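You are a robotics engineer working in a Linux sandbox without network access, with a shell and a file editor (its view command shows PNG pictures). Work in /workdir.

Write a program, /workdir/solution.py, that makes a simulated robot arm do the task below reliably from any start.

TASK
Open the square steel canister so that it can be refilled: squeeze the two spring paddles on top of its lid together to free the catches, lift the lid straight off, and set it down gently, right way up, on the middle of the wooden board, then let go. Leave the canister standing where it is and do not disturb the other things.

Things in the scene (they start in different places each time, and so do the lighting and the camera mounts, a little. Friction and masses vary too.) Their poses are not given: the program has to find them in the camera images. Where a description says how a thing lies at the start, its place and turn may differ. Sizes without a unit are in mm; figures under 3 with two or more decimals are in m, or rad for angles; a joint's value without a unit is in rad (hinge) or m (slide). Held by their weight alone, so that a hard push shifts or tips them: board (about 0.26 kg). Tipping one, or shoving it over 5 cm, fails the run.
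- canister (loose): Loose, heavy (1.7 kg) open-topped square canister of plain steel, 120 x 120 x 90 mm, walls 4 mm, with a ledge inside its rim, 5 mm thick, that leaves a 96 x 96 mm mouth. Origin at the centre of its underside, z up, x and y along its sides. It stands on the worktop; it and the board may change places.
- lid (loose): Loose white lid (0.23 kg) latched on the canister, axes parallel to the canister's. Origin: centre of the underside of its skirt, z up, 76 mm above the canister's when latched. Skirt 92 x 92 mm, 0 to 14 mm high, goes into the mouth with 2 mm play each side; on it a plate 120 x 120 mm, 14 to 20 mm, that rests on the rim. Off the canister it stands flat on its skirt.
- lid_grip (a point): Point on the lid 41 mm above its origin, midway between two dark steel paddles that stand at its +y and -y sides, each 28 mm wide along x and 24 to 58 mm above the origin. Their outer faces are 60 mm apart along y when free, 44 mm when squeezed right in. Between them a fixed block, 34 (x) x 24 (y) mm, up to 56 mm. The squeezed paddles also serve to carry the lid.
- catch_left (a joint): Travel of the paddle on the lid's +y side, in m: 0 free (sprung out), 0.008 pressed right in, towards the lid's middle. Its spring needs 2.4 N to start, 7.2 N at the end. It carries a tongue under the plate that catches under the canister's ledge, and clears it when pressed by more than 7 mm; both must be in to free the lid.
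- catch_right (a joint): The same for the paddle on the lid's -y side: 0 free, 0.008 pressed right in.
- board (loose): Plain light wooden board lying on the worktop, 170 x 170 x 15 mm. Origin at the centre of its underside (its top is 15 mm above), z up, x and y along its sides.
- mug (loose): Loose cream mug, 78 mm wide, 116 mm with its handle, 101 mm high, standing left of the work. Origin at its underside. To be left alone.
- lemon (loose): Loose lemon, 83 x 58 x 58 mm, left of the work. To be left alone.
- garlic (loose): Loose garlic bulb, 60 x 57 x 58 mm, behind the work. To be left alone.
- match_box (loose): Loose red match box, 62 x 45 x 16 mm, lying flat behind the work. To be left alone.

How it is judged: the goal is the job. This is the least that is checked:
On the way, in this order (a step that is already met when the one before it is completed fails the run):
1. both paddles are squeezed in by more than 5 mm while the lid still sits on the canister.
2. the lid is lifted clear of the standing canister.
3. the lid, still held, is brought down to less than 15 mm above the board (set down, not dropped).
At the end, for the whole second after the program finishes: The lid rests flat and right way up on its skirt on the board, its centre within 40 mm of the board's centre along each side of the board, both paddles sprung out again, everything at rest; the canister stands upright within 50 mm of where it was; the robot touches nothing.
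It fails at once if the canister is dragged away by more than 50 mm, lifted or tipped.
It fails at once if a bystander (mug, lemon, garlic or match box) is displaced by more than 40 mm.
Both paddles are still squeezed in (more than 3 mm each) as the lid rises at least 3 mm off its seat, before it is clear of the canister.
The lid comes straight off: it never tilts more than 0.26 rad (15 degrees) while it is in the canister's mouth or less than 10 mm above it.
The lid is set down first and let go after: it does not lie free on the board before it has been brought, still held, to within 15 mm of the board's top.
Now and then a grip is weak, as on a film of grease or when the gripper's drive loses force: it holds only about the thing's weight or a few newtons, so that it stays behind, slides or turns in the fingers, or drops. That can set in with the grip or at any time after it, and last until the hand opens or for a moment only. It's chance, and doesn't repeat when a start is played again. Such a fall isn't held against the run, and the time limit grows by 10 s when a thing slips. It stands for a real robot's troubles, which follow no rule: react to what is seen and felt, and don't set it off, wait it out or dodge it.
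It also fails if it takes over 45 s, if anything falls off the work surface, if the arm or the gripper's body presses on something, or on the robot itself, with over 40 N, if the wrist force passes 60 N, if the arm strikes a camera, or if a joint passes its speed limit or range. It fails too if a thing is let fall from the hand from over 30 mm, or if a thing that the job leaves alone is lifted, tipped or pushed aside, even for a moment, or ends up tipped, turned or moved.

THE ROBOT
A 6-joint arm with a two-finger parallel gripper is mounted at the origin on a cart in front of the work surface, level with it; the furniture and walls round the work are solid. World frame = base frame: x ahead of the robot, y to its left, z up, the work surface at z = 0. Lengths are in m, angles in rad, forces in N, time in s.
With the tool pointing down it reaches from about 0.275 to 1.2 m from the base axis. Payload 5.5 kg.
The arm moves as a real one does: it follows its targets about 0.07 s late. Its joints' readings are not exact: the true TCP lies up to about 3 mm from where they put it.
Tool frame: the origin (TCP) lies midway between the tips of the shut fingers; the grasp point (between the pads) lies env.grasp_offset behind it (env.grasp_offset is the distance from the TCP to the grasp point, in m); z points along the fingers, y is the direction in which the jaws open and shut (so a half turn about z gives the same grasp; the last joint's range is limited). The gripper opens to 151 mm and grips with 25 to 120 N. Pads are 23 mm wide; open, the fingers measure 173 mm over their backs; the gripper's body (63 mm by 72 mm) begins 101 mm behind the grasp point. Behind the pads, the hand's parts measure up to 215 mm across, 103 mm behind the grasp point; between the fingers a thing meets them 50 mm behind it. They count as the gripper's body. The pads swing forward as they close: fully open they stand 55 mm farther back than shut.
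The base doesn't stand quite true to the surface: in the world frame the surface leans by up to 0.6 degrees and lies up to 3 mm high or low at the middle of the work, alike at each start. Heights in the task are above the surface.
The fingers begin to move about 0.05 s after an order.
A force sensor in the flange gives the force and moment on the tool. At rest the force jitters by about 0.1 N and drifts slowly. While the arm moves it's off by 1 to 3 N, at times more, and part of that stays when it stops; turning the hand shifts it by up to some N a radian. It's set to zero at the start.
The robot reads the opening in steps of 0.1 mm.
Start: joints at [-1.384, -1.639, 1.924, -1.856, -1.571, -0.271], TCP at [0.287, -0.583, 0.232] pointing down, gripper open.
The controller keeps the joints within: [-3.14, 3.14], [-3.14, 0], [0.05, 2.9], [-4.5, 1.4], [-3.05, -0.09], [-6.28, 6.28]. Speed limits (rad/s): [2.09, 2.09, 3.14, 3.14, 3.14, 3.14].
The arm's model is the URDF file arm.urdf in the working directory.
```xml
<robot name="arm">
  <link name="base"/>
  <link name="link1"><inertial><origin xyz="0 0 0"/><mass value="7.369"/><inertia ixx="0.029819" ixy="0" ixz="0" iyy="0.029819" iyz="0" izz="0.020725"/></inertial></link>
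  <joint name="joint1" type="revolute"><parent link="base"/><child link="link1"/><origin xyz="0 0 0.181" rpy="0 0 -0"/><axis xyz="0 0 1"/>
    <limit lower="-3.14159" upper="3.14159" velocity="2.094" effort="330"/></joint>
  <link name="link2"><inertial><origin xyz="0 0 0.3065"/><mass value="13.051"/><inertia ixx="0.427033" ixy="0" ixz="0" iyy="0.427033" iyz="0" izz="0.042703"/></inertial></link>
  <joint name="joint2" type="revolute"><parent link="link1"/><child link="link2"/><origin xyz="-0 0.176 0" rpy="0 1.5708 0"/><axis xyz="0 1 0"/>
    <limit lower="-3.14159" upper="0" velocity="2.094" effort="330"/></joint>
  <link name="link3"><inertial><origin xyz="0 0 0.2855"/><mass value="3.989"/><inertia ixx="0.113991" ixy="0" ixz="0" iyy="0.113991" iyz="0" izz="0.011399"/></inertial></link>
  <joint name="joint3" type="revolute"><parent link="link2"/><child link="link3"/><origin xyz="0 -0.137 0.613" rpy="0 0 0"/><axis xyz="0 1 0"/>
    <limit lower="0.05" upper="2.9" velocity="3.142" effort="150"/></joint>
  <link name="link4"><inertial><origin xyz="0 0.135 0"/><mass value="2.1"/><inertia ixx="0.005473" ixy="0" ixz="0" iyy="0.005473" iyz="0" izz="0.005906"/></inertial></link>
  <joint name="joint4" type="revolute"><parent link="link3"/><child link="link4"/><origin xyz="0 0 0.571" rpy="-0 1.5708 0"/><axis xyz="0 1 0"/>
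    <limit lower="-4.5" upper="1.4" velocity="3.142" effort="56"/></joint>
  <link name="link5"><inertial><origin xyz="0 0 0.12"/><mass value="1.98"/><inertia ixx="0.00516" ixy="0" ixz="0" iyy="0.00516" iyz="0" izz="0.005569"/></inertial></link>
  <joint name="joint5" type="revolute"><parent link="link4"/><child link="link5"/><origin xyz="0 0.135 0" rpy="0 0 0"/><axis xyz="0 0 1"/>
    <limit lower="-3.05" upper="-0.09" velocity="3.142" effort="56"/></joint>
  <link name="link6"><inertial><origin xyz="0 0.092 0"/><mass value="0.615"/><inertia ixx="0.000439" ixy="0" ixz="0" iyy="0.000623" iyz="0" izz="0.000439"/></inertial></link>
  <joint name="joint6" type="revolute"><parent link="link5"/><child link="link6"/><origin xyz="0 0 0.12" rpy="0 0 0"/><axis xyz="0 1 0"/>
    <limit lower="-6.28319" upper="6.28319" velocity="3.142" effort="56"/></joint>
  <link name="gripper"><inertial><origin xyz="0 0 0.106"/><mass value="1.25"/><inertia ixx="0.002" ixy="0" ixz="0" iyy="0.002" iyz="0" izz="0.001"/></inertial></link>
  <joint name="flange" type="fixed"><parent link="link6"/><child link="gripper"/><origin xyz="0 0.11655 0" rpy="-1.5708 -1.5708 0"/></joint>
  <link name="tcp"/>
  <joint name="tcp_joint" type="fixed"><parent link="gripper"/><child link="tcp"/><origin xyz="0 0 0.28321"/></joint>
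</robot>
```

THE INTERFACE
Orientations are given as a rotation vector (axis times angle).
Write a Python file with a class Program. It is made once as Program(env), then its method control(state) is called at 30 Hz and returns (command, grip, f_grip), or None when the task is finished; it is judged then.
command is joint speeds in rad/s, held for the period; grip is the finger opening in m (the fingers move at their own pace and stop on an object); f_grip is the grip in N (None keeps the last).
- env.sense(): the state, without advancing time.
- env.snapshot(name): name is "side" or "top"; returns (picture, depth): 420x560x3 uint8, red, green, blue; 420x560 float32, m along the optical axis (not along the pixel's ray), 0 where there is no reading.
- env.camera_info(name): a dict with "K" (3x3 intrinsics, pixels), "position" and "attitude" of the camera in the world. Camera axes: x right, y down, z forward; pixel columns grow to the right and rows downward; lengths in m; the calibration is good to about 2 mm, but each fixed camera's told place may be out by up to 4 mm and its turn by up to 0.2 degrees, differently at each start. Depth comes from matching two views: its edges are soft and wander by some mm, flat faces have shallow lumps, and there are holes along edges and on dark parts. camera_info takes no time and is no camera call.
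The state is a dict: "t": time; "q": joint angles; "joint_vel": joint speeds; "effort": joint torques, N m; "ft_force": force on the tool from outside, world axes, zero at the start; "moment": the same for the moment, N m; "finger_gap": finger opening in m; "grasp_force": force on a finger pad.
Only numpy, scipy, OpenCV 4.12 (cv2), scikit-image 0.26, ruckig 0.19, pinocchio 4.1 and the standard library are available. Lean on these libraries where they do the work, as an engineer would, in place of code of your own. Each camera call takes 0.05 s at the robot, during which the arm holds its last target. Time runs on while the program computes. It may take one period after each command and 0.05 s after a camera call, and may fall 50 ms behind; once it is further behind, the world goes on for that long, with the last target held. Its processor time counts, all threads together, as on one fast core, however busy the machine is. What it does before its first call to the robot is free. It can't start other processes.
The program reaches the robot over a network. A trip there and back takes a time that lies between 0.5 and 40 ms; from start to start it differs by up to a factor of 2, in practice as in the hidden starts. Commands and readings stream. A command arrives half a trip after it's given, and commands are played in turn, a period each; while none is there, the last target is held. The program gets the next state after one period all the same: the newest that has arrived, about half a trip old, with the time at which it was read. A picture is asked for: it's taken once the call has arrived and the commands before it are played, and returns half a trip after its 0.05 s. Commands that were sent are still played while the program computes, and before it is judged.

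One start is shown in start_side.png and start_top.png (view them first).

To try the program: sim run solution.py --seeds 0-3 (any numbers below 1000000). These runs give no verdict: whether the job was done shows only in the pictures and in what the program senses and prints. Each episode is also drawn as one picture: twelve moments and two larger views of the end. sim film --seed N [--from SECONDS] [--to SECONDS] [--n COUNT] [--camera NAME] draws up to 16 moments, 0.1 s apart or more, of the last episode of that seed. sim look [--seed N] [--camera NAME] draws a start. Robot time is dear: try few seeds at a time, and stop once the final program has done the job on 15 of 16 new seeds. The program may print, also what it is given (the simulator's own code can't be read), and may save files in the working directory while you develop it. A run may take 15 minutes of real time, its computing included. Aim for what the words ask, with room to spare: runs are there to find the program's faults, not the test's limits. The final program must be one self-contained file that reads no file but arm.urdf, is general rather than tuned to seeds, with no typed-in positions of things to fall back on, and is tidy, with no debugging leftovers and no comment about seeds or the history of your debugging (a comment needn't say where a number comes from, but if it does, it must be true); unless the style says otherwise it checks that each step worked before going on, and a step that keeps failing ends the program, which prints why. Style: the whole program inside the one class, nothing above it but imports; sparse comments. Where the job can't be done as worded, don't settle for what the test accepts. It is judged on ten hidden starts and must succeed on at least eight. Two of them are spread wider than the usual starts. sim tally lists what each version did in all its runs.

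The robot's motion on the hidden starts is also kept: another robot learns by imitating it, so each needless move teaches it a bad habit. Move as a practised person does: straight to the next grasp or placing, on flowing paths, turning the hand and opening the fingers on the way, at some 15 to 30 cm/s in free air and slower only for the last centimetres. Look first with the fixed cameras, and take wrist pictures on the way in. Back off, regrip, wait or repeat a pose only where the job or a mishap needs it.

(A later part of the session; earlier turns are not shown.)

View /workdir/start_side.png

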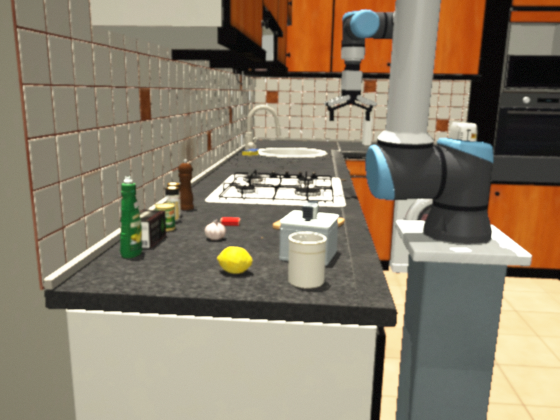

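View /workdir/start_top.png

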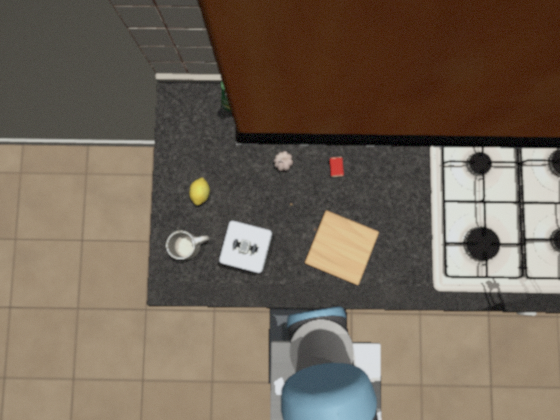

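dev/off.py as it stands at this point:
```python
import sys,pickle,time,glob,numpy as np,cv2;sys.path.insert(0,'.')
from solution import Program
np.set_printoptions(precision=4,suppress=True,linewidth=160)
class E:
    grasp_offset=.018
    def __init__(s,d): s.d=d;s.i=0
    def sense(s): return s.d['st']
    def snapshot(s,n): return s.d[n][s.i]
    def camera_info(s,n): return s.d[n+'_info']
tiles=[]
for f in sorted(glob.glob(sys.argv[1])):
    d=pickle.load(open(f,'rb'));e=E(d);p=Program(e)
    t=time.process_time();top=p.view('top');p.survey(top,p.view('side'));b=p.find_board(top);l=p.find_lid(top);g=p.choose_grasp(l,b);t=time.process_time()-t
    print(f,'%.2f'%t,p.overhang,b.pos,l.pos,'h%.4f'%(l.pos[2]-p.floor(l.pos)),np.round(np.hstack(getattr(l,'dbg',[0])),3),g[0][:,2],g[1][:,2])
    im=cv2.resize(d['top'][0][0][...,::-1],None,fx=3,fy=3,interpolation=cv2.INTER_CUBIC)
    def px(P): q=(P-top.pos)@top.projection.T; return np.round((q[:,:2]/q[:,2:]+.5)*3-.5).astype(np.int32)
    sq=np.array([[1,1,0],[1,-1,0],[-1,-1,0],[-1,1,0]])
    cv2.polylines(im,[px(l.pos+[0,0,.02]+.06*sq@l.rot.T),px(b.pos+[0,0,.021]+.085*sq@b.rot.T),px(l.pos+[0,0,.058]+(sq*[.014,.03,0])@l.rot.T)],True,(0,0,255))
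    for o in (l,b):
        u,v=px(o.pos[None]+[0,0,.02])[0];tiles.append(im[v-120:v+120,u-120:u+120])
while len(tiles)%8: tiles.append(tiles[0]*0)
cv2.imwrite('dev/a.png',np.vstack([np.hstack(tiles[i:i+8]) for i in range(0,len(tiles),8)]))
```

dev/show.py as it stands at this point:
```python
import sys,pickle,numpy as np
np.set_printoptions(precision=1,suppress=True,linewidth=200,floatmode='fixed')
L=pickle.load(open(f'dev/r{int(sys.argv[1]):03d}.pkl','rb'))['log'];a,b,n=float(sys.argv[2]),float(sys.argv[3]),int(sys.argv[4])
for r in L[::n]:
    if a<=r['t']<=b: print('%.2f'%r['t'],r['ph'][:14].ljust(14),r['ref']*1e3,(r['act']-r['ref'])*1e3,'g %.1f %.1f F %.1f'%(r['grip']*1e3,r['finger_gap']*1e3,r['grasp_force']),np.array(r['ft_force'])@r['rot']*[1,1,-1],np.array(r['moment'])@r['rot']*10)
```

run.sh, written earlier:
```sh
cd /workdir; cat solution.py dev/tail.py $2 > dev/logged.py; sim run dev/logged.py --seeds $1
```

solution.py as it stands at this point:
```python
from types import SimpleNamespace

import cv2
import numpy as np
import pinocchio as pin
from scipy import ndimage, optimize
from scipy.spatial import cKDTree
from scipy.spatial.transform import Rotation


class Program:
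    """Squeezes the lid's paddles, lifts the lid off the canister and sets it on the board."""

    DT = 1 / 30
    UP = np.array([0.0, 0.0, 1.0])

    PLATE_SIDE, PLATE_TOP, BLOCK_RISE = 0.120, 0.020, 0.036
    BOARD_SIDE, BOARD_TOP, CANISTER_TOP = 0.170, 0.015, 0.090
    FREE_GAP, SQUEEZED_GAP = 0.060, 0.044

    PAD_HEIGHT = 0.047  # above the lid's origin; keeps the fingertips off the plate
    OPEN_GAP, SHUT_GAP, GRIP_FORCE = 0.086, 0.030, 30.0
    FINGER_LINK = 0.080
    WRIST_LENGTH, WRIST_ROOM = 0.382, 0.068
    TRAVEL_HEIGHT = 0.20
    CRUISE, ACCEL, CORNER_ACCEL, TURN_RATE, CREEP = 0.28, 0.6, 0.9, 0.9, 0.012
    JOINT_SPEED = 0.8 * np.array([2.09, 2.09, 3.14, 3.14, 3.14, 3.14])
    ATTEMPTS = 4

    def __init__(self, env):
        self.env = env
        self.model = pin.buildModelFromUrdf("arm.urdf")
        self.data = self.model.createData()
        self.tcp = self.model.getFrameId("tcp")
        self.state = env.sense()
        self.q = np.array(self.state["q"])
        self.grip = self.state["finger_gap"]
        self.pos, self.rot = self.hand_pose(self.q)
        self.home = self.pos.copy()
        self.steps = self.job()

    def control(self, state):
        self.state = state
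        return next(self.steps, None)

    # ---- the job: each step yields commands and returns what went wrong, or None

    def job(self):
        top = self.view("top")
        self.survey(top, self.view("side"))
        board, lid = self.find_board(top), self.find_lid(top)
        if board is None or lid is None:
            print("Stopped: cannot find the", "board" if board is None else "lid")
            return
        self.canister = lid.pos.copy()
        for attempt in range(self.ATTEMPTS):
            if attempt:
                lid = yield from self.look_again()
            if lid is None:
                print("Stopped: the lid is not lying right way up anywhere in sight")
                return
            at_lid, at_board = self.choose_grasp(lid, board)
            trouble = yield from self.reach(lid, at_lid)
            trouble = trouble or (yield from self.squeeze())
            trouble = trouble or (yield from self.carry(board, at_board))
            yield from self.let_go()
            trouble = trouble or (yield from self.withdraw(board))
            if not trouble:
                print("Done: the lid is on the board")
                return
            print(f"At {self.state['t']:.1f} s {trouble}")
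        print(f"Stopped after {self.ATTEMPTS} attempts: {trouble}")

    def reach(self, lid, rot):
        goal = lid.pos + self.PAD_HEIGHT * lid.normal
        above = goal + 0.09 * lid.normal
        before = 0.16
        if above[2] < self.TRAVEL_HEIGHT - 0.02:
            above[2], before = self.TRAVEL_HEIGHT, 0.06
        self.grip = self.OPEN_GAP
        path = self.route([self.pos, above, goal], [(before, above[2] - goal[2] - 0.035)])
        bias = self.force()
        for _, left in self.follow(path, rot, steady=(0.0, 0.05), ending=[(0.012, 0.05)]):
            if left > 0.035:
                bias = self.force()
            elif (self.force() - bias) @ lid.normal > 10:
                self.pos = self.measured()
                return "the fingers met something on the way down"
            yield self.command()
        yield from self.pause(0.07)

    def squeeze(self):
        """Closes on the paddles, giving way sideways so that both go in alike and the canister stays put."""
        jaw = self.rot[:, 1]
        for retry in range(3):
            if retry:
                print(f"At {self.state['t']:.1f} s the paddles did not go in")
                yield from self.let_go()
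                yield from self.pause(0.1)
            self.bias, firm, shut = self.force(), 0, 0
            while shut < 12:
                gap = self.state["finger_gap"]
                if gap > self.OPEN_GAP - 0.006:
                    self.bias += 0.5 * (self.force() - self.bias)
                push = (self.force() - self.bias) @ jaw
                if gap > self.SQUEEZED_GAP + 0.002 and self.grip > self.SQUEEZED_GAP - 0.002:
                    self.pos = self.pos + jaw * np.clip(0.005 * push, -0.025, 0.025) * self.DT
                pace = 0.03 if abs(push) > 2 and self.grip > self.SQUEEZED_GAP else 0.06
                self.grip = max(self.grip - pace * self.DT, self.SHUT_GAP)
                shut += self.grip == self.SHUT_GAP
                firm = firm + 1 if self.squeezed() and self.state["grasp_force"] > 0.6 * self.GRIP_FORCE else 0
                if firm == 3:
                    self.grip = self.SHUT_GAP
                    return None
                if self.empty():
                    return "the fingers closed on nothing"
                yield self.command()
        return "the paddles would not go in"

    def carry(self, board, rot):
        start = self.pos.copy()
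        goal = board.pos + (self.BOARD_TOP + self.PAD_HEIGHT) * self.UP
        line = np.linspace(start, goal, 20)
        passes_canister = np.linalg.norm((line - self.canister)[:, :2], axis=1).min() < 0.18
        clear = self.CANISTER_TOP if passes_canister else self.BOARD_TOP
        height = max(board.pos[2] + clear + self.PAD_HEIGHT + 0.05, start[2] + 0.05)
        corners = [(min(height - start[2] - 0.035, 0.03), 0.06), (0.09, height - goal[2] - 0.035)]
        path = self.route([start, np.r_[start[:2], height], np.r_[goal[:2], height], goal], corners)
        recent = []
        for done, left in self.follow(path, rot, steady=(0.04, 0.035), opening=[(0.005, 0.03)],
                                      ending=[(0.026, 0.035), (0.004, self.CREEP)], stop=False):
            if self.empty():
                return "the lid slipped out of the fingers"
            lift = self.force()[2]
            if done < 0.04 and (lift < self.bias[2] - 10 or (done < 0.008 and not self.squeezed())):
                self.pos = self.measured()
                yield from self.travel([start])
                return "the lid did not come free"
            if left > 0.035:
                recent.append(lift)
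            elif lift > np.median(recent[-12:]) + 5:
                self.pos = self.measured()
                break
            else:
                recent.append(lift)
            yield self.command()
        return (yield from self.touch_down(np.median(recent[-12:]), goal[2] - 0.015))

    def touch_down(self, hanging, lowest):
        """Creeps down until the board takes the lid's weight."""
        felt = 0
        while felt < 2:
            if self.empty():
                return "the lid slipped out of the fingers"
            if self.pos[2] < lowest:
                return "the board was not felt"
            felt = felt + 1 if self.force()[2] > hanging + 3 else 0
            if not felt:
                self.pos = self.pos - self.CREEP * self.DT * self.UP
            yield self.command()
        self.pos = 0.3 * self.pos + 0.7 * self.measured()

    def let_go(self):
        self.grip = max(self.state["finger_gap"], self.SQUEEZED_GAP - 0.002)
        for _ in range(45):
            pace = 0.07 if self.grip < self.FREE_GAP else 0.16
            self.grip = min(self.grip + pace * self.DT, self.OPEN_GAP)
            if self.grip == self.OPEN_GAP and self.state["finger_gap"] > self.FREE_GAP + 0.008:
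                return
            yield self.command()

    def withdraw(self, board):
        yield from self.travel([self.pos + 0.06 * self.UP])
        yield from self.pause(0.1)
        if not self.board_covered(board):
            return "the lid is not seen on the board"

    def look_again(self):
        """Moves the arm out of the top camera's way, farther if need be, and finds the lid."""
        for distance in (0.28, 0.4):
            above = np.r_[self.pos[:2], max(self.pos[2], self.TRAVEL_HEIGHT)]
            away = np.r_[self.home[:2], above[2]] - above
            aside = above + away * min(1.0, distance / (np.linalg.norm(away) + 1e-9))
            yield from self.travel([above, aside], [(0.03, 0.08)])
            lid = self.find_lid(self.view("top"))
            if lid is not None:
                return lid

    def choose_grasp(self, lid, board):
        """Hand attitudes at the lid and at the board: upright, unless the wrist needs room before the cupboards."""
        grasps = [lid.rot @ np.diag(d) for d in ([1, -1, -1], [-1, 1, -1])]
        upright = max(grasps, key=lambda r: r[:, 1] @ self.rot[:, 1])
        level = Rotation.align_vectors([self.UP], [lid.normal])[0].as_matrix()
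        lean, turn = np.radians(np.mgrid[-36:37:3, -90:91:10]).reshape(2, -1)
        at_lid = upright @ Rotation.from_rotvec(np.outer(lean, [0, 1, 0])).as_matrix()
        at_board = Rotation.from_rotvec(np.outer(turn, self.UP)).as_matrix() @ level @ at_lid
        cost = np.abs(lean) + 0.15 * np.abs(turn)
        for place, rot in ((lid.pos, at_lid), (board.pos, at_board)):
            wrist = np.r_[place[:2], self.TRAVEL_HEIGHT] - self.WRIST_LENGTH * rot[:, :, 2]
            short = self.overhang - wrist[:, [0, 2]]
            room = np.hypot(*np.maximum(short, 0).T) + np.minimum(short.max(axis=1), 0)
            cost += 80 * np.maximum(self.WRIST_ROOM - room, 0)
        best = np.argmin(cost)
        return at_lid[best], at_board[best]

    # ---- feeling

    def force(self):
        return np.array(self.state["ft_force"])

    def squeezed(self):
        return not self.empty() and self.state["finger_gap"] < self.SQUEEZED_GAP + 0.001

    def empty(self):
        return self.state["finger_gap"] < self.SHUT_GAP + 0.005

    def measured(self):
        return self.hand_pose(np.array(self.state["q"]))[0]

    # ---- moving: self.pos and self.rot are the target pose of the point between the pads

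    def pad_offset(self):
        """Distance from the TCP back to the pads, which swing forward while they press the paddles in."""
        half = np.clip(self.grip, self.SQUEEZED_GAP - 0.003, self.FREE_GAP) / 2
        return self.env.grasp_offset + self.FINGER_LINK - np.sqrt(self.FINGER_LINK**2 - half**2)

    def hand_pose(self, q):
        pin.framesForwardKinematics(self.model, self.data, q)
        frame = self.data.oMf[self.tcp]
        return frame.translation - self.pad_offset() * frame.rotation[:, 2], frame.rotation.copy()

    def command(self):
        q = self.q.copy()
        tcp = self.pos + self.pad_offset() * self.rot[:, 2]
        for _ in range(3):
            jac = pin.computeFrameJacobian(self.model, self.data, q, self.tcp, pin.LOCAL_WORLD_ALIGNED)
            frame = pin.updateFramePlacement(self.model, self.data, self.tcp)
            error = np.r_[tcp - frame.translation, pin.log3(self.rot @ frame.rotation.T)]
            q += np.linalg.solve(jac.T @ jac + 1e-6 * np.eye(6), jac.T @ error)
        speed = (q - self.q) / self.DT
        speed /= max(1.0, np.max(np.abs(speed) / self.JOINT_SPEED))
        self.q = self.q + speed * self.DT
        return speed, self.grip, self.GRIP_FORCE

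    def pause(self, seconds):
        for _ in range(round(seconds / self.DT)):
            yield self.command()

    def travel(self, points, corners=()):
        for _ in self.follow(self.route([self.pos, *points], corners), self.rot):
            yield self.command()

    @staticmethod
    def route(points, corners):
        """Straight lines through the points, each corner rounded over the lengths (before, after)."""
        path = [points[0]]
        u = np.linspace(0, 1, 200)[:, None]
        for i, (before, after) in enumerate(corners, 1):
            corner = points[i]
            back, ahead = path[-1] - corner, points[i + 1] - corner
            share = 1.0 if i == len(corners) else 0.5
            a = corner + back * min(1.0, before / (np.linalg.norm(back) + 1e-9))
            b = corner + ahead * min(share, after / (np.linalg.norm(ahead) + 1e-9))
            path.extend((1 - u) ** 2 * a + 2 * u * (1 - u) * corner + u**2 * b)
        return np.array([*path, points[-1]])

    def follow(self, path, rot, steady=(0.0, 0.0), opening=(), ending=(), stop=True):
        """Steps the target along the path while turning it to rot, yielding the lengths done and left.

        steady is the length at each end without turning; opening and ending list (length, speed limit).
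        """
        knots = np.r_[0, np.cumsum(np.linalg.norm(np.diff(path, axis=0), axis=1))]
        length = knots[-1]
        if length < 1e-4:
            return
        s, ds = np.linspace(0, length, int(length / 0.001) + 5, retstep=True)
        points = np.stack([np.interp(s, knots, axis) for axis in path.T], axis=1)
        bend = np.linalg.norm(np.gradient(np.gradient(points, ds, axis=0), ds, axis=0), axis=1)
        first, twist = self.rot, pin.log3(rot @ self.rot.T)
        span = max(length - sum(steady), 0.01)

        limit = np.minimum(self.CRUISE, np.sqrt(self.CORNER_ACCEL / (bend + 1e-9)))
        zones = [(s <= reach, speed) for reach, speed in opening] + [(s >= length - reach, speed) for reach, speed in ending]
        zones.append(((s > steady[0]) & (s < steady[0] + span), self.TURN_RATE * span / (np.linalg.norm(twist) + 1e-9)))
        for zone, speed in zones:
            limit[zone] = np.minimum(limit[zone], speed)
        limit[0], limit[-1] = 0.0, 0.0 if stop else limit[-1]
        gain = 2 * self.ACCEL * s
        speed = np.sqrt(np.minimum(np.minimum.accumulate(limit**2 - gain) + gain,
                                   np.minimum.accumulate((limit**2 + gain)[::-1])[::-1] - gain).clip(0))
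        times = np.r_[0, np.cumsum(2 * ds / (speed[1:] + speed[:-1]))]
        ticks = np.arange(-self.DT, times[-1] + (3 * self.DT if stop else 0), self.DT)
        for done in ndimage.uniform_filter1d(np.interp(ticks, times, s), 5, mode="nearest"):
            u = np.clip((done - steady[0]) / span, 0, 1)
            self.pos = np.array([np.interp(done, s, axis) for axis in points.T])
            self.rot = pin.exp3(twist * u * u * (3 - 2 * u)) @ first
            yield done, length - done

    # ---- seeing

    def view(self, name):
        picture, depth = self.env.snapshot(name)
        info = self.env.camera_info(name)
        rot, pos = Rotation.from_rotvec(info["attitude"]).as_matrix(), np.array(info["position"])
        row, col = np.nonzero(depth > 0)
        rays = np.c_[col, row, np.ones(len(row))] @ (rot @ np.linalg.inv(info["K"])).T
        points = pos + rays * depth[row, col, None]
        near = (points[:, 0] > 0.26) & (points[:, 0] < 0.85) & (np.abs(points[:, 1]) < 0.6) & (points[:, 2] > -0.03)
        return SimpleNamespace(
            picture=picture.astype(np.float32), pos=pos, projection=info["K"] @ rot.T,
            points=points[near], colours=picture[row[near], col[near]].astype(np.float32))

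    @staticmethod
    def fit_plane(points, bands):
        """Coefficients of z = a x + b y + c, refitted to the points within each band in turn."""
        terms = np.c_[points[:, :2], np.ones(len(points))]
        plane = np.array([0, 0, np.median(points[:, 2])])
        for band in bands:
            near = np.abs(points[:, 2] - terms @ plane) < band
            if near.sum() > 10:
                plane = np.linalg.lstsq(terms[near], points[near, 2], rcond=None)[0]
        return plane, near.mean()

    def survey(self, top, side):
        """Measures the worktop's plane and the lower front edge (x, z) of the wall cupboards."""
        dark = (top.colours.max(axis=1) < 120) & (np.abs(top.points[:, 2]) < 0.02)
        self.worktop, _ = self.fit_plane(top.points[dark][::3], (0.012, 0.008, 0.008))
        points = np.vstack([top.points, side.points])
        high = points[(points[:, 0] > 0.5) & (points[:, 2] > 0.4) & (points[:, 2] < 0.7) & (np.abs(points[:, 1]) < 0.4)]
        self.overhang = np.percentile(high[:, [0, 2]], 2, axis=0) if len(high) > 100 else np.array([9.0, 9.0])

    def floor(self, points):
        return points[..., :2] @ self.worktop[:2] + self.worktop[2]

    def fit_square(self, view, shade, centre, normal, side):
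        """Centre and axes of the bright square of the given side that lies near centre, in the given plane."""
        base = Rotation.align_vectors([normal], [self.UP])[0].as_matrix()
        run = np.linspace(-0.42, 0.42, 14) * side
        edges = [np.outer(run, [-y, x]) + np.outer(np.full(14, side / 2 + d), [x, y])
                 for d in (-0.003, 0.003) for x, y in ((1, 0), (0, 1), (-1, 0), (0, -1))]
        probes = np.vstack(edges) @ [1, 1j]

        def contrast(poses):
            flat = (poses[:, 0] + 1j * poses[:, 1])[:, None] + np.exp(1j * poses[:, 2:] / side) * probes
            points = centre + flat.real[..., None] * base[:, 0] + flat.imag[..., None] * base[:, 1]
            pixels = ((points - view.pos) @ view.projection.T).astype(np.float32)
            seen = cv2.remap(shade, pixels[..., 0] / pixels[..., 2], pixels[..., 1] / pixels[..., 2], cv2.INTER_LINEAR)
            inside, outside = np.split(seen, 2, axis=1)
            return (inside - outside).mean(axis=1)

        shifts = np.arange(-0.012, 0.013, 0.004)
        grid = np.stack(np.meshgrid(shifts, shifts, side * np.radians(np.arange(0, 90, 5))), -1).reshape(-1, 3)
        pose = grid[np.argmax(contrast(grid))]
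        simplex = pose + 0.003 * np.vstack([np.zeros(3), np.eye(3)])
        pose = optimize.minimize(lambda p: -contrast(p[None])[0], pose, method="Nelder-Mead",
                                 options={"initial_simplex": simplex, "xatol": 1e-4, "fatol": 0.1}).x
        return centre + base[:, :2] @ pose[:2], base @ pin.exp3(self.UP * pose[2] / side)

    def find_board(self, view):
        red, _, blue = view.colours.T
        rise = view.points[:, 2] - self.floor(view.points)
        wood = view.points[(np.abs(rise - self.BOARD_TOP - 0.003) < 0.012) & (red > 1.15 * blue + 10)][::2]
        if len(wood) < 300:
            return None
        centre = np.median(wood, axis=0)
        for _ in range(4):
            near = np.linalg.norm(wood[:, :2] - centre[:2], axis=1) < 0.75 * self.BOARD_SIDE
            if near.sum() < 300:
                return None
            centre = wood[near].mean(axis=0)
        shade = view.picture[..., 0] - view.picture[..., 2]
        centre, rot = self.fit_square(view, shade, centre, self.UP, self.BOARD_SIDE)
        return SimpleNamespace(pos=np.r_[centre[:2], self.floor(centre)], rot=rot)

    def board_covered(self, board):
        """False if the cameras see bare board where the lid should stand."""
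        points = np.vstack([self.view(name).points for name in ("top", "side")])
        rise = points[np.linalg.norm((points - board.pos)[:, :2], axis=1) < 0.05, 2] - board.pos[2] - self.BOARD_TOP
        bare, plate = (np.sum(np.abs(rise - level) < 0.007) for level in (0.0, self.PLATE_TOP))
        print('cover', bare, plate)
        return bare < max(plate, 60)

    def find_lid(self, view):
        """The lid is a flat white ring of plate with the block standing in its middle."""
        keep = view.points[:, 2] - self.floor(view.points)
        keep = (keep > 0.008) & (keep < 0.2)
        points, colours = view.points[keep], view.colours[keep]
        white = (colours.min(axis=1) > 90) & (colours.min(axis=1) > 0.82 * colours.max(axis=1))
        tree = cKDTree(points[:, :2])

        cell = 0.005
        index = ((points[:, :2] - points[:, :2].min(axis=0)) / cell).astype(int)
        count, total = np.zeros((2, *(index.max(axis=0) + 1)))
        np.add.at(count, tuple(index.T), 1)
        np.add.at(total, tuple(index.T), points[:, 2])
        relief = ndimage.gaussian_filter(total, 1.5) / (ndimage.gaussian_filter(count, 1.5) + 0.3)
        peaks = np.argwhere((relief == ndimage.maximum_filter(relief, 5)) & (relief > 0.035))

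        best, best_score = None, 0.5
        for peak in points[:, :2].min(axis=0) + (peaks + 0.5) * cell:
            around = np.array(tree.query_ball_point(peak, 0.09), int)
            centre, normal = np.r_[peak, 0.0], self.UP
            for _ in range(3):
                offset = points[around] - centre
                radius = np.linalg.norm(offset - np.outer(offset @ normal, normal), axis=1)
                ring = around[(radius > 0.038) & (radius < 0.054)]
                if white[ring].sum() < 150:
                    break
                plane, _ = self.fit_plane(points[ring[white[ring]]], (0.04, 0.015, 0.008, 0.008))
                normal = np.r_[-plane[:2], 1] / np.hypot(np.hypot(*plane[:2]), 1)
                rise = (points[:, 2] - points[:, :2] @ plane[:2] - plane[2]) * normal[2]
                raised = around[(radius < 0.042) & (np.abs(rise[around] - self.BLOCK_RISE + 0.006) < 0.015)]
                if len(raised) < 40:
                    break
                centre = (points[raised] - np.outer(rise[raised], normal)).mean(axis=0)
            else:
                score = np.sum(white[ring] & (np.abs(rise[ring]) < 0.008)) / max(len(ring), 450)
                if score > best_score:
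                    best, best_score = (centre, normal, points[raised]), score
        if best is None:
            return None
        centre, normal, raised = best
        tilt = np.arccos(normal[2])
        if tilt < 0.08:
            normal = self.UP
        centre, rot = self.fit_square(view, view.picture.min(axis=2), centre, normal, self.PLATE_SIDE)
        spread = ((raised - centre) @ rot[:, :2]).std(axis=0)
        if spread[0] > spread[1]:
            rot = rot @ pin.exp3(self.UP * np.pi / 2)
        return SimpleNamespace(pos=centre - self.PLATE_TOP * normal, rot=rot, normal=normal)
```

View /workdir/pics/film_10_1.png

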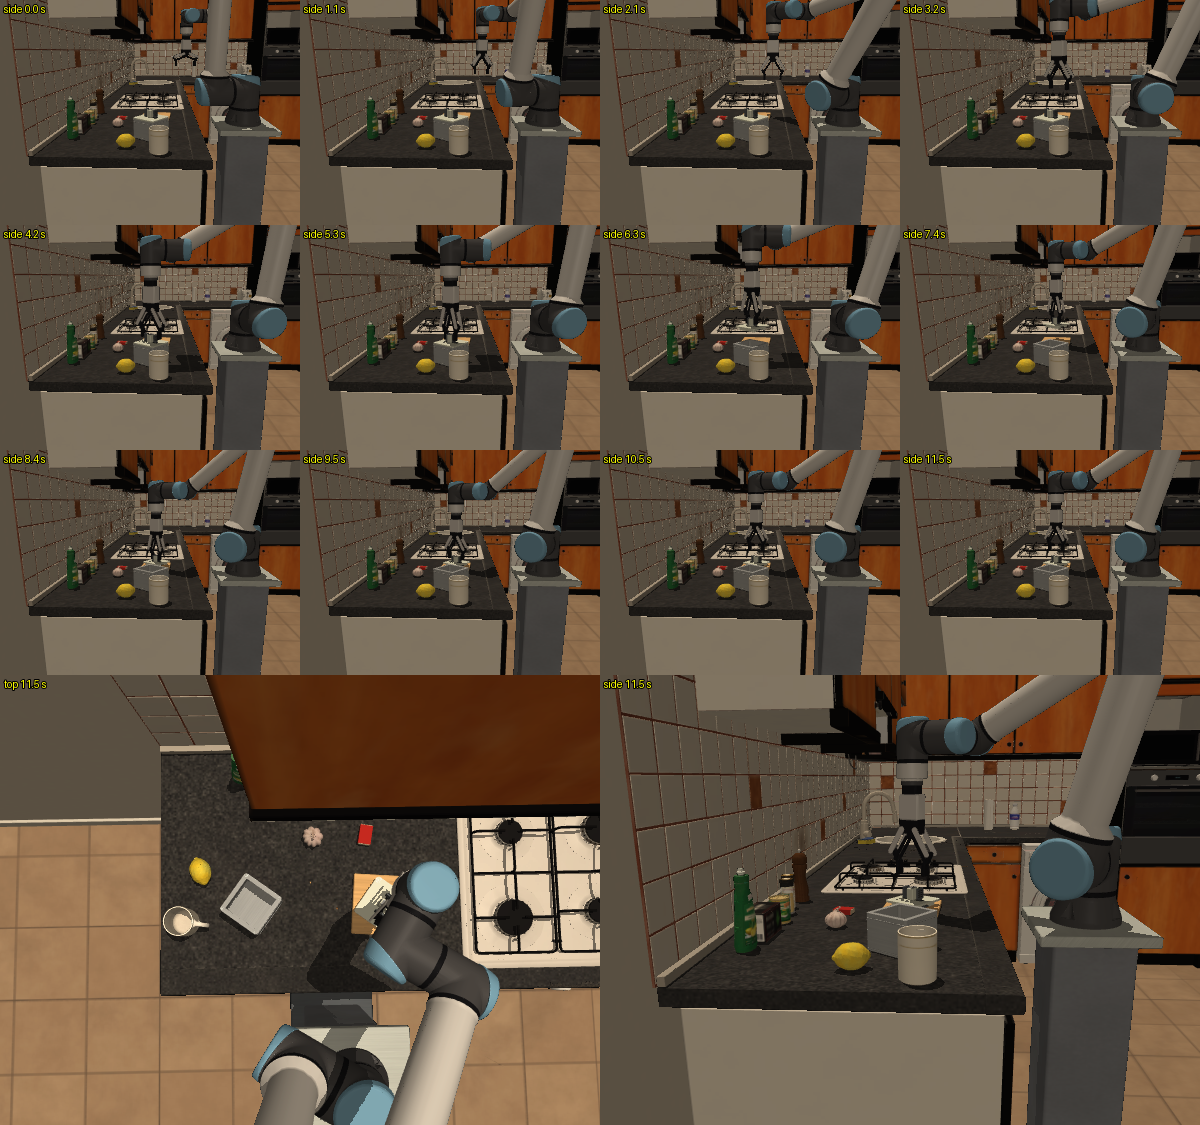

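```bash
cd /workdir; python3 - <<'E'
s=open('solution.py').read()
s=s.replace("        self.pos = 0.3 * self.pos + 0.7 * self.measured()\n","")
s=s.replace("[(0.026, 0.035), (0.004, self.CREEP)]","[(0.024, 0.028), (0.003, self.CREEP)]").replace("0.9, 0.9, 0.012","0.9, 0.9, 0.010").replace("0.030, 30.0","0.030, 27.0")
open('solution.py','w').write(s)
E
for s in 0 47 22 25 44; do sh dev/run.sh $s-$s; done
```

```text
seed 0: ran (10.46 s, 0.07 s of it while the program computed)
  peaks (forces smoothed over 0.04 s; joint_speed as a share of its limit): {'wrist_N': 6.9, 'joint_speed': 0.28}
  printed:
    board [0.6006 0.3162 0.0068]
    lid (array([ 0.4991, -0.1904,  0.0844]), array([0., 0., 1.]), array([-0.68, -0.74,  0.  ]))
    cover 11 234
    Done: the lid is on the board
    log 2
seed 0 drawn, picture: /workdir/pics/film_11_0.png
1 run
seed 47: ran (10.37 s, 0.06 s of it while the program computed)
  peaks (forces smoothed over 0.04 s; joint_speed as a share of its limit): {'wrist_N': 5.87, 'joint_speed': 0.36}
  printed:
    board [0.6256 0.2737 0.0027]
    lid (array([ 0.4911, -0.064 ,  0.0802]), array([0., 0., 1.]), array([-0.95, -0.31,  0.  ]))
    cover 7 477
    Done: the lid is on the board
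    log 3
seed 47 drawn, picture: /workdir/pics/film_12_47.png
1 run
seed 22: ran (11.75 s)
  peaks (forces smoothed over 0.04 s; joint_speed as a share of its limit): {'wrist_N': 7.53, 'joint_speed': 0.31}
  printed:
    board [ 0.4963 -0.1539  0.0016]
    lid (array([0.5629, 0.272 , 0.077 ]), array([0., 0., 1.]), array([-0.3 , -0.95,  0.  ]))
    cover 5 287
    Done: the lid is on the board
    log 4
seed 22 drawn, picture: /workdir/pics/film_13_22.png
1 run
seed 25: ran (9.71 s, 0.05 s of it while the program computed)
  peaks (forces smoothed over 0.04 s; joint_speed as a share of its limit): {'wrist_N': 13.64, 'joint_speed': 0.28}
  printed:
    board [0.4312 0.0801 0.0019]
    lid (array([ 0.4722, -0.1976,  0.0782]), array([0., 0., 1.]), array([-0.88, -0.48,  0.  ]))
    cover 0 186
    Done: the lid is on the board
    log 5
seed 25 drawn, picture: /workdir/pics/film_14_25.png
1 run
seed 44: ran (10.16 s)
  peaks (forces smoothed over 0.04 s; joint_speed as a share of its limit): {'wrist_N': 11.9, 'joint_speed': 0.32}
  printed:
    board [0.4919 0.2123 0.0031]
    lid (array([ 0.4042, -0.2151,  0.0796]), array([0., 0., 1.]), array([-0.27,  0.96,  0.  ]))
    cover 2 77
    Done: the lid is on the board
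    log 6
seed 44 drawn, picture: /workdir/pics/film_15_44.png
1 run
```

View /workdir/pics/film_12_47.png

```bash
cd /workdir; sed -i "s/P\[l==i\]//" dev/off.py; python3 dev/off.py 'dev/r00[2-6].pkl'; python3 dev/show.py 3 2.8 4.9 2;  python3 dev/show.py 3 7.2 9 2; sim tally | tail -4
```

View /workdir/dev/a.png

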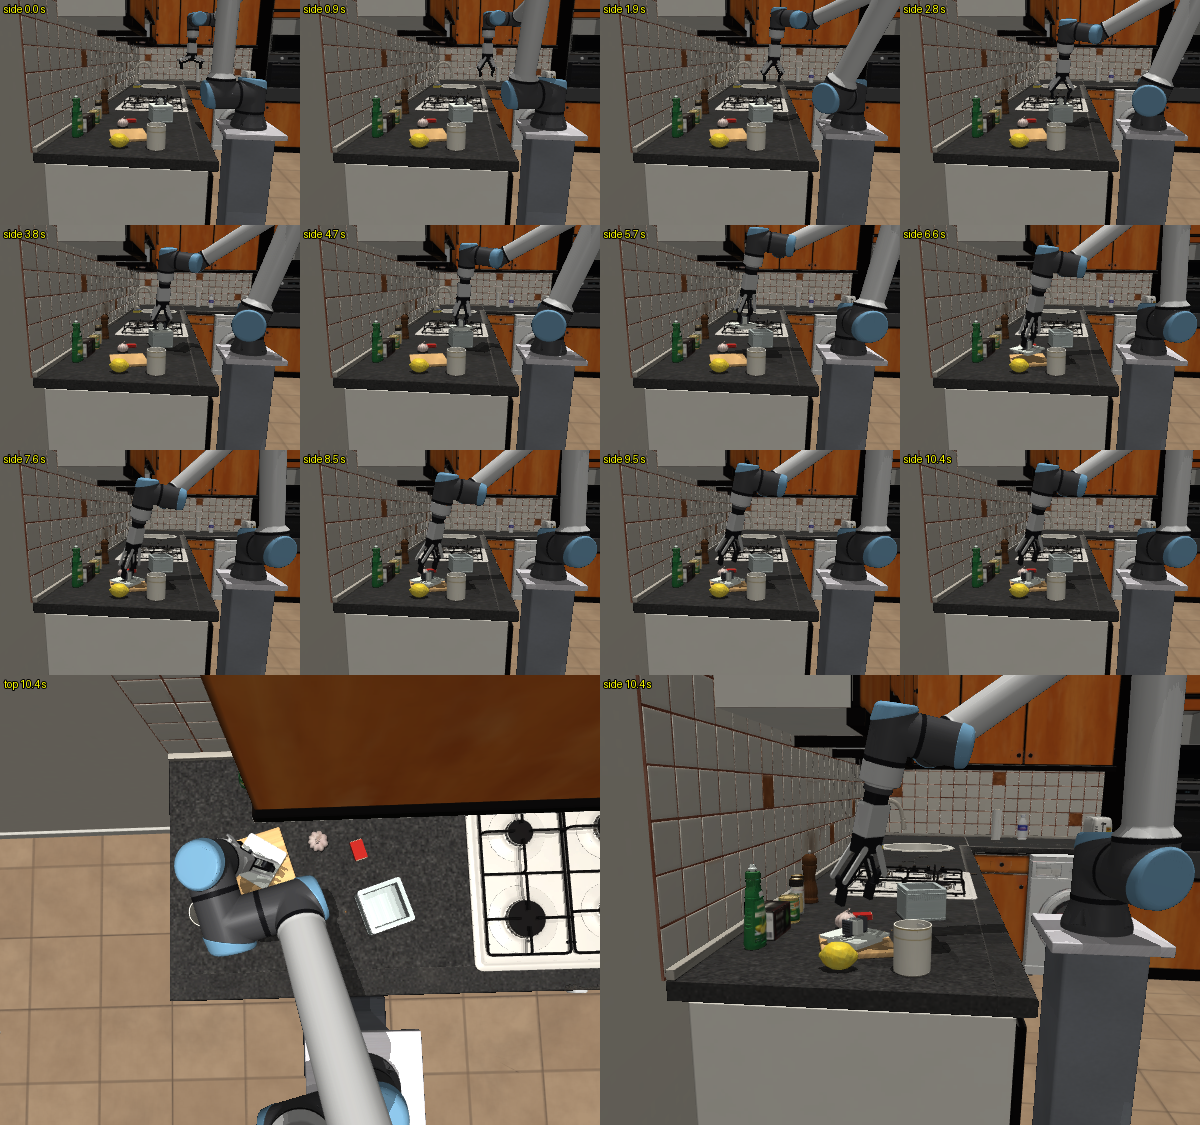

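```text
dev/r002.pkl 0.77 [0.6148 0.5046] [0.6006 0.3162 0.0068] [ 0.4991 -0.1904  0.0844] h0.0765 [0] [ 0.1151 -0.1059 -0.9877] [ 0.1444 -0.0601 -0.9877]
dev/r003.pkl 0.71 [0.6132 0.5085] [0.6256 0.2737 0.0027] [ 0.4911 -0.064   0.0802] h0.0763 [0] [ 0.0792 -0.2464 -0.9659] [ 0.2191 -0.1378 -0.9659]
dev/r004.pkl 0.73 [0.6122 0.5092] [ 0.4963 -0.1539  0.0016] [0.5629 0.272  0.077 ] h0.0759 [0] [ 0.0499 -0.0157 -0.9986] [ 0.0499 -0.0157 -0.9986]
dev/r005.pkl 0.76 [0.6102 0.5124] [0.4312 0.0801 0.0019] [ 0.4722 -0.1976  0.0782] h0.0754 [0] [ 0.  0. -1.] [ 0.  0. -1.]
dev/r006.pkl 0.61 [0.6154 0.5135] [0.4919 0.2123 0.0031] [ 0.4042 -0.2151  0.0796] h0.0756 [0] [ 0.  0. -1.] [ 0.  0. -1.]
2.83 reach          [491.1 -64.0 137.2] [-0.2  0.1  6.5] g 86.0 86.0 F 0.0 [-1.0 -0.9  0.2] [ 0.0 -8.6  0.1]
2.90 reach          [491.1 -64.0 133.9] [-0.2  0.1  4.9] g 86.0 86.0 F 0.0 [-0.8 -0.1  0.3] [-0.1 -8.8  0.3]
2.97 reach          [491.1 -64.0 130.7] [-0.1  0.1  4.5] g 86.0 86.0 F 0.0 [-1.5  0.1  0.4] [-0.1 -8.6  0.2]
3.03 reach          [491.1 -64.0 128.4] [-0.1  0.0  3.6] g 86.0 86.0 F 0.0 [-0.7 -0.3  0.1] [-0.1 -8.4  0.3]
3.10 reach          [491.1 -64.0 127.3] [-0.1  0.0  1.9] g 86.0 86.0 F 0.0 [-0.6  0.7  0.6] [-0.1 -8.5  0.2]
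3.17 reach          [491.1 -64.0 127.2] [-0.1  0.0  0.5] g 86.0 86.0 F 0.0 [-1.1  0.4  0.0] [-0.2 -8.6  0.2]
3.23 reach/pause    [491.1 -64.0 127.2] [-0.1  0.0 -0.1] g 86.0 86.0 F 0.0 [-0.5  0.0  0.1] [-0.3 -8.5  0.2]
3.30 squeeze        [491.1 -64.0 127.2] [-0.1  0.0 -0.1] g 82.0 86.0 F 0.0 [-0.2  0.3  0.6] [-0.2 -8.3  0.2]
3.37 squeeze        [491.1 -64.0 127.2] [-0.0 -0.0 -0.0] g 78.0 82.9 F 0.0 [-0.5  0.1  0.4] [ 0.0 -8.1  0.1]
3.43 squeeze        [491.1 -64.0 127.2] [-0.0  0.0 -0.0] g 74.0 78.9 F 0.0 [-0.3  0.2  0.3] [-0.1 -8.2  0.1]
3.50 squeeze        [491.0 -64.0 127.2] [0.1 0.0 0.0] g 70.0 74.9 F 0.0 [-0.4  0.3  0.4] [-0.1 -8.3  0.1]
3.57 squeeze        [491.0 -64.1 127.2] [ 0.1 -0.0  0.0] g 66.0 70.9 F 0.0 [-0.6  0.1  0.1] [-0.1 -8.2  0.2]
3.63 squeeze        [490.2 -64.3 127.2] [0.8 0.2 0.0] g 63.0 66.9 F 1.1 [-0.1  3.2  2.3] [-11.1  -6.7  -0.1]
3.70 squeeze        [489.7 -64.5 127.2] [0.8 0.2 0.0] g 60.0 63.4 F 1.3 [-0.5  2.7  3.2] [-11.0  -8.2  -0.0]
3.77 squeeze        [488.8 -64.8 127.2] [ 1.1  0.2 -0.4] g 58.0 60.5 F 1.5 [-0.6  3.1  3.1] [-12.6  -8.1  -0.0]
3.83 squeeze        [488.3 -64.9 127.2] [ 0.9  0.1 -0.7] g 55.0 58.4 F 2.9 [-0.9  0.6  4.2] [-3.9 -9.4 -0.1]
3.90 squeeze        [488.2 -65.0 127.2] [ 0.3 -0.2 -1.0] g 51.0 55.9 F 3.6 [-0.8  0.3  4.5] [-1.5 -8.3 -0.0]
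3.97 squeeze        [488.2 -64.9 127.2] [ 0.1 -0.2 -0.8] g 47.0 52.0 F 4.8 [-0.9 -0.1  3.5] [-0.5 -8.3  0.1]
4.03 squeeze        [488.3 -64.9 127.2] [ 0.0 -0.2 -0.7] g 43.0 48.0 F 5.9 [-0.7 -0.4  3.4] [-0.2 -9.2  0.1]
4.10 squeeze        [488.4 -64.9 127.2] [ 0.0 -0.2 -0.4] g 39.0 44.1 F 7.1 [-0.9  0.1  3.7] [-0.8 -8.8 -0.0]
4.17 squeeze        [488.4 -64.9 127.2] [ 0.3 -0.2  0.3] g 35.0 41.7 F 27.2 [-0.4  0.4  2.5] [-4.0 -7.4 -0.2]
4.23 carry          [488.4 -64.9 127.5] [ 0.2 -0.1  0.0] g 30.0 41.7 F 27.4 [ 0.2 -0.6  1.6] [ 0.5 -3.9 -0.3]
4.30 carry          [488.4 -64.9 128.5] [ 0.2 -0.1 -0.9] g 30.0 41.7 F 27.5 [-0.6 -0.5 -0.2] [ 0.6 -6.9 -0.2]
4.37 carry          [488.4 -64.9 130.2] [-0.1  0.1 -2.3] g 30.0 41.6 F 27.8 [-1.8 -0.0 -2.9] [ -0.0 -11.4   0.2]
4.43 carry          [488.4 -64.9 132.5] [-0.3  0.1 -3.5] g 30.0 41.6 F 27.8 [-1.6 -0.0 -2.5] [ -0.1 -11.0   0.2]
4.50 carry          [488.4 -64.9 136.2] [-0.3  0.1 -5.2] g 30.0 41.6 F 27.8 [-1.5 -0.2 -3.0] [  0.1 -11.3   0.2]
4.57 carry          [488.4 -64.9 142.3] [-0.4  0.2 -8.2] g 30.0 41.6 F 27.8 [-1.7 -0.4 -3.3] [  0.2 -11.4   0.3]
4.63 carry          [488.4 -64.9 150.9] [ -0.5   0.2 -12.0] g 30.0 41.6 F 27.8 [-1.4  0.2 -3.7] [  0.1 -11.7   0.3]
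4.70 carry          [488.4 -64.9 160.8] [ -0.5   0.2 -14.5] g 30.0 41.6 F 27.8 [-1.9 -0.5 -3.6] [  0.2 -11.7   0.3]
4.77 carry          [489.0 -63.5 170.3] [ -1.0  -1.3 -14.5] g 30.0 41.6 F 27.9 [-1.5  0.5 -3.0] [ -0.2 -10.9   0.3]
4.83 carry          [491.1 -58.2 178.0] [ -2.7  -5.9 -12.4] g 30.0 41.6 F 27.9 [ 0.4  0.6 -1.8] [-2.2 -7.9  0.1]
4.90 carry          [494.8 -49.1 183.7] [ -4.7 -11.5  -9.3] g 30.0 41.6 F 27.9 [ 0.9  1.2 -2.0] [-2.8 -6.9  0.2]
7.23 carry          [625.6 273.7  71.5] [-0.3 -0.0  2.4] g 30.0 41.6 F 27.9 [ 0.2 -1.3 -1.9] [  0.4 -10.4  -0.3]
7.30 carry          [625.6 273.7  69.7] [-0.3 -0.0  2.4] g 30.0 41.6 F 27.9 [ 0.3 -1.3 -1.9] [  0.5 -10.4  -0.2]
7.37 carry          [625.6 273.7  68.2] [-0.3 -0.0  2.0] g 30.0 41.6 F 27.9 [ 0.2 -0.9 -1.8] [  0.1 -10.3  -0.2]
7.43 carry          [625.6 273.7  67.3] [-0.3 -0.1  1.3] g 30.0 41.6 F 27.9 [-0.2 -1.5 -2.7] [  0.5 -10.6  -0.2]
7.50 carry          [625.6 273.7  66.5] [-0.3 -0.1  0.8] g 30.0 41.6 F 27.9 [-0.4 -1.3 -2.8] [  0.4 -10.8  -0.1]
7.57 carry          [625.6 273.7  65.9] [-0.3 -0.1  0.6] g 30.0 41.6 F 27.9 [-0.3 -1.4 -2.2] [  0.5 -10.5  -0.2]
7.63 carry/touch_do [625.4 273.7  66.0] [0.0 0.0 0.0] g 30.0 41.6 F 29.6 [0.1 0.2 6.6] [ -7.0 -10.4  -0.6]
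7.70 let_go         [625.4 273.7  66.0] [0.2 0.1 0.5] g 44.3 41.6 F 28.8 [ 1.2 -1.0  2.9] [-1.3 -7.6 -0.6]
7.77 let_go         [625.4 273.7  66.0] [-0.0  0.1  1.1] g 49.0 43.2 F 12.0 [ 0.3 -1.5 -0.7] [ 1.5 -8.9 -0.1]
7.83 let_go         [625.4 273.7  66.0] [-0.4  0.1  0.9] g 53.7 48.0 F 5.9 [-0.2 -1.1 -1.9] [ -0.1 -10.9  -0.3]
7.90 let_go         [625.4 273.7  66.0] [-0.5  0.1  1.0] g 58.3 52.6 F 4.5 [-0.3 -1.0 -1.7] [  0.1 -10.5  -0.3]
7.97 let_go         [625.4 273.7  66.0] [-0.4  0.1  0.5] g 66.0 57.3 F 3.1 [-0.4 -1.0 -1.8] [  0.0 -10.7  -0.3]
8.03 let_go         [625.4 273.7  66.0] [-0.3 -0.0 -0.1] g 76.7 62.1 F 0.0 [ 0.7 -1.4  0.1] [ 0.6 -8.0 -0.2]
8.10 withdraw/trave [625.4 273.7  66.1] [-0.1 -0.0 -0.2] g 86.0 72.3 F 0.0 [ 0.7 -1.1  0.2] [ 0.4 -7.8 -0.3]
8.17 withdraw/trave [625.4 273.7  66.9] [-0.0 -0.0 -1.0] g 86.0 83.0 F 0.0 [ 0.4 -1.1  0.3] [ 0.4 -7.9 -0.2]
8.23 withdraw/trave [625.4 273.7  69.7] [-0.1 -0.0 -3.3] g 86.0 86.0 F 0.0 [ 0.6 -1.0 -0.5] [ 0.5 -7.9 -0.3]
8.30 withdraw/trave [625.4 273.7  75.0] [-0.2 -0.1 -6.8] g 86.0 86.0 F 0.0 [ 0.2 -1.6 -1.3] [ 0.7 -8.2 -0.3]
8.37 withdraw/trave [625.4 273.7  83.0] [ -0.3  -0.1 -10.8] g 86.0 86.0 F 0.0 [-0.3 -1.6 -1.2] [ 0.7 -8.5 -0.2]
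8.43 withdraw/trave [625.4 273.7  93.3] [ -0.3  -0.1 -14.4] g 86.0 86.0 F 0.0 [ 0.4 -2.3 -1.7] [ 0.9 -8.3 -0.3]
8.50 withdraw/trave [625.4 273.7 104.1] [ -0.3  -0.1 -16.0] g 86.0 86.0 F 0.0 [ 0.5 -1.3 -1.7] [ 0.8 -8.2 -0.2]
8.57 withdraw/trave [625.4 273.7 113.4] [ -0.1  -0.0 -14.4] g 86.0 86.0 F 0.0 [ 0.1 -1.3 -0.1] [ 0.6 -7.9 -0.1]
8.63 withdraw/trave [625.4 273.7 120.0] [  0.1   0.0 -10.7] g 86.0 86.0 F 0.0 [ 1.0 -1.0  0.4] [ 0.6 -7.4 -0.3]
8.70 withdraw/trave [625.4 273.7 123.9] [ 0.3  0.1 -6.6] g 86.0 86.0 F 0.0 [ 0.6 -0.7  1.3] [ 0.7 -7.5 -0.2]
8.77 withdraw/trave [625.4 273.7 125.6] [ 0.3  0.1 -2.9] g 86.0 86.0 F 0.0 [ 0.8 -1.5  0.6] [ 0.5 -7.3 -0.3]
8.83 withdraw/trave [625.4 273.7 126.0] [ 0.3  0.1 -0.6] g 86.0 86.0 F 0.0 [ 0.7 -1.2  0.3] [ 0.6 -7.8 -0.1]
8.90 withdraw/pause [625.4 273.7 126.0] [0.2 0.1 0.2] g 86.0 86.0 F 0.0 [ 0.5 -1.1 -0.4] [ 0.6 -7.9 -0.2]
8.97                [625.4 273.7 126.0] [0.1 0.0 0.2] g 86.0 86.0 F 0.0 [ 0.1 -0.9 -0.5] [ 0.6 -8.1 -0.3]
version 3, dev/logged.py: 1 runs, on seeds 1; peak wrist force 22 N, highest fall 0 mm, largest shift of a thing to be left alone 4 mm
version 4, dev/logged.py: 1 runs, on seeds 1; peak wrist force 15 N, highest fall 0 mm, largest shift of a thing to be left alone 0 mm
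version 5, dev/logged.py: 5 runs, on seeds 0,22,25,44,47; peak wrist force 14 N, highest fall 0 mm, largest shift of a thing to be left alone 0 mm
The program as it stands hasn't run.
```

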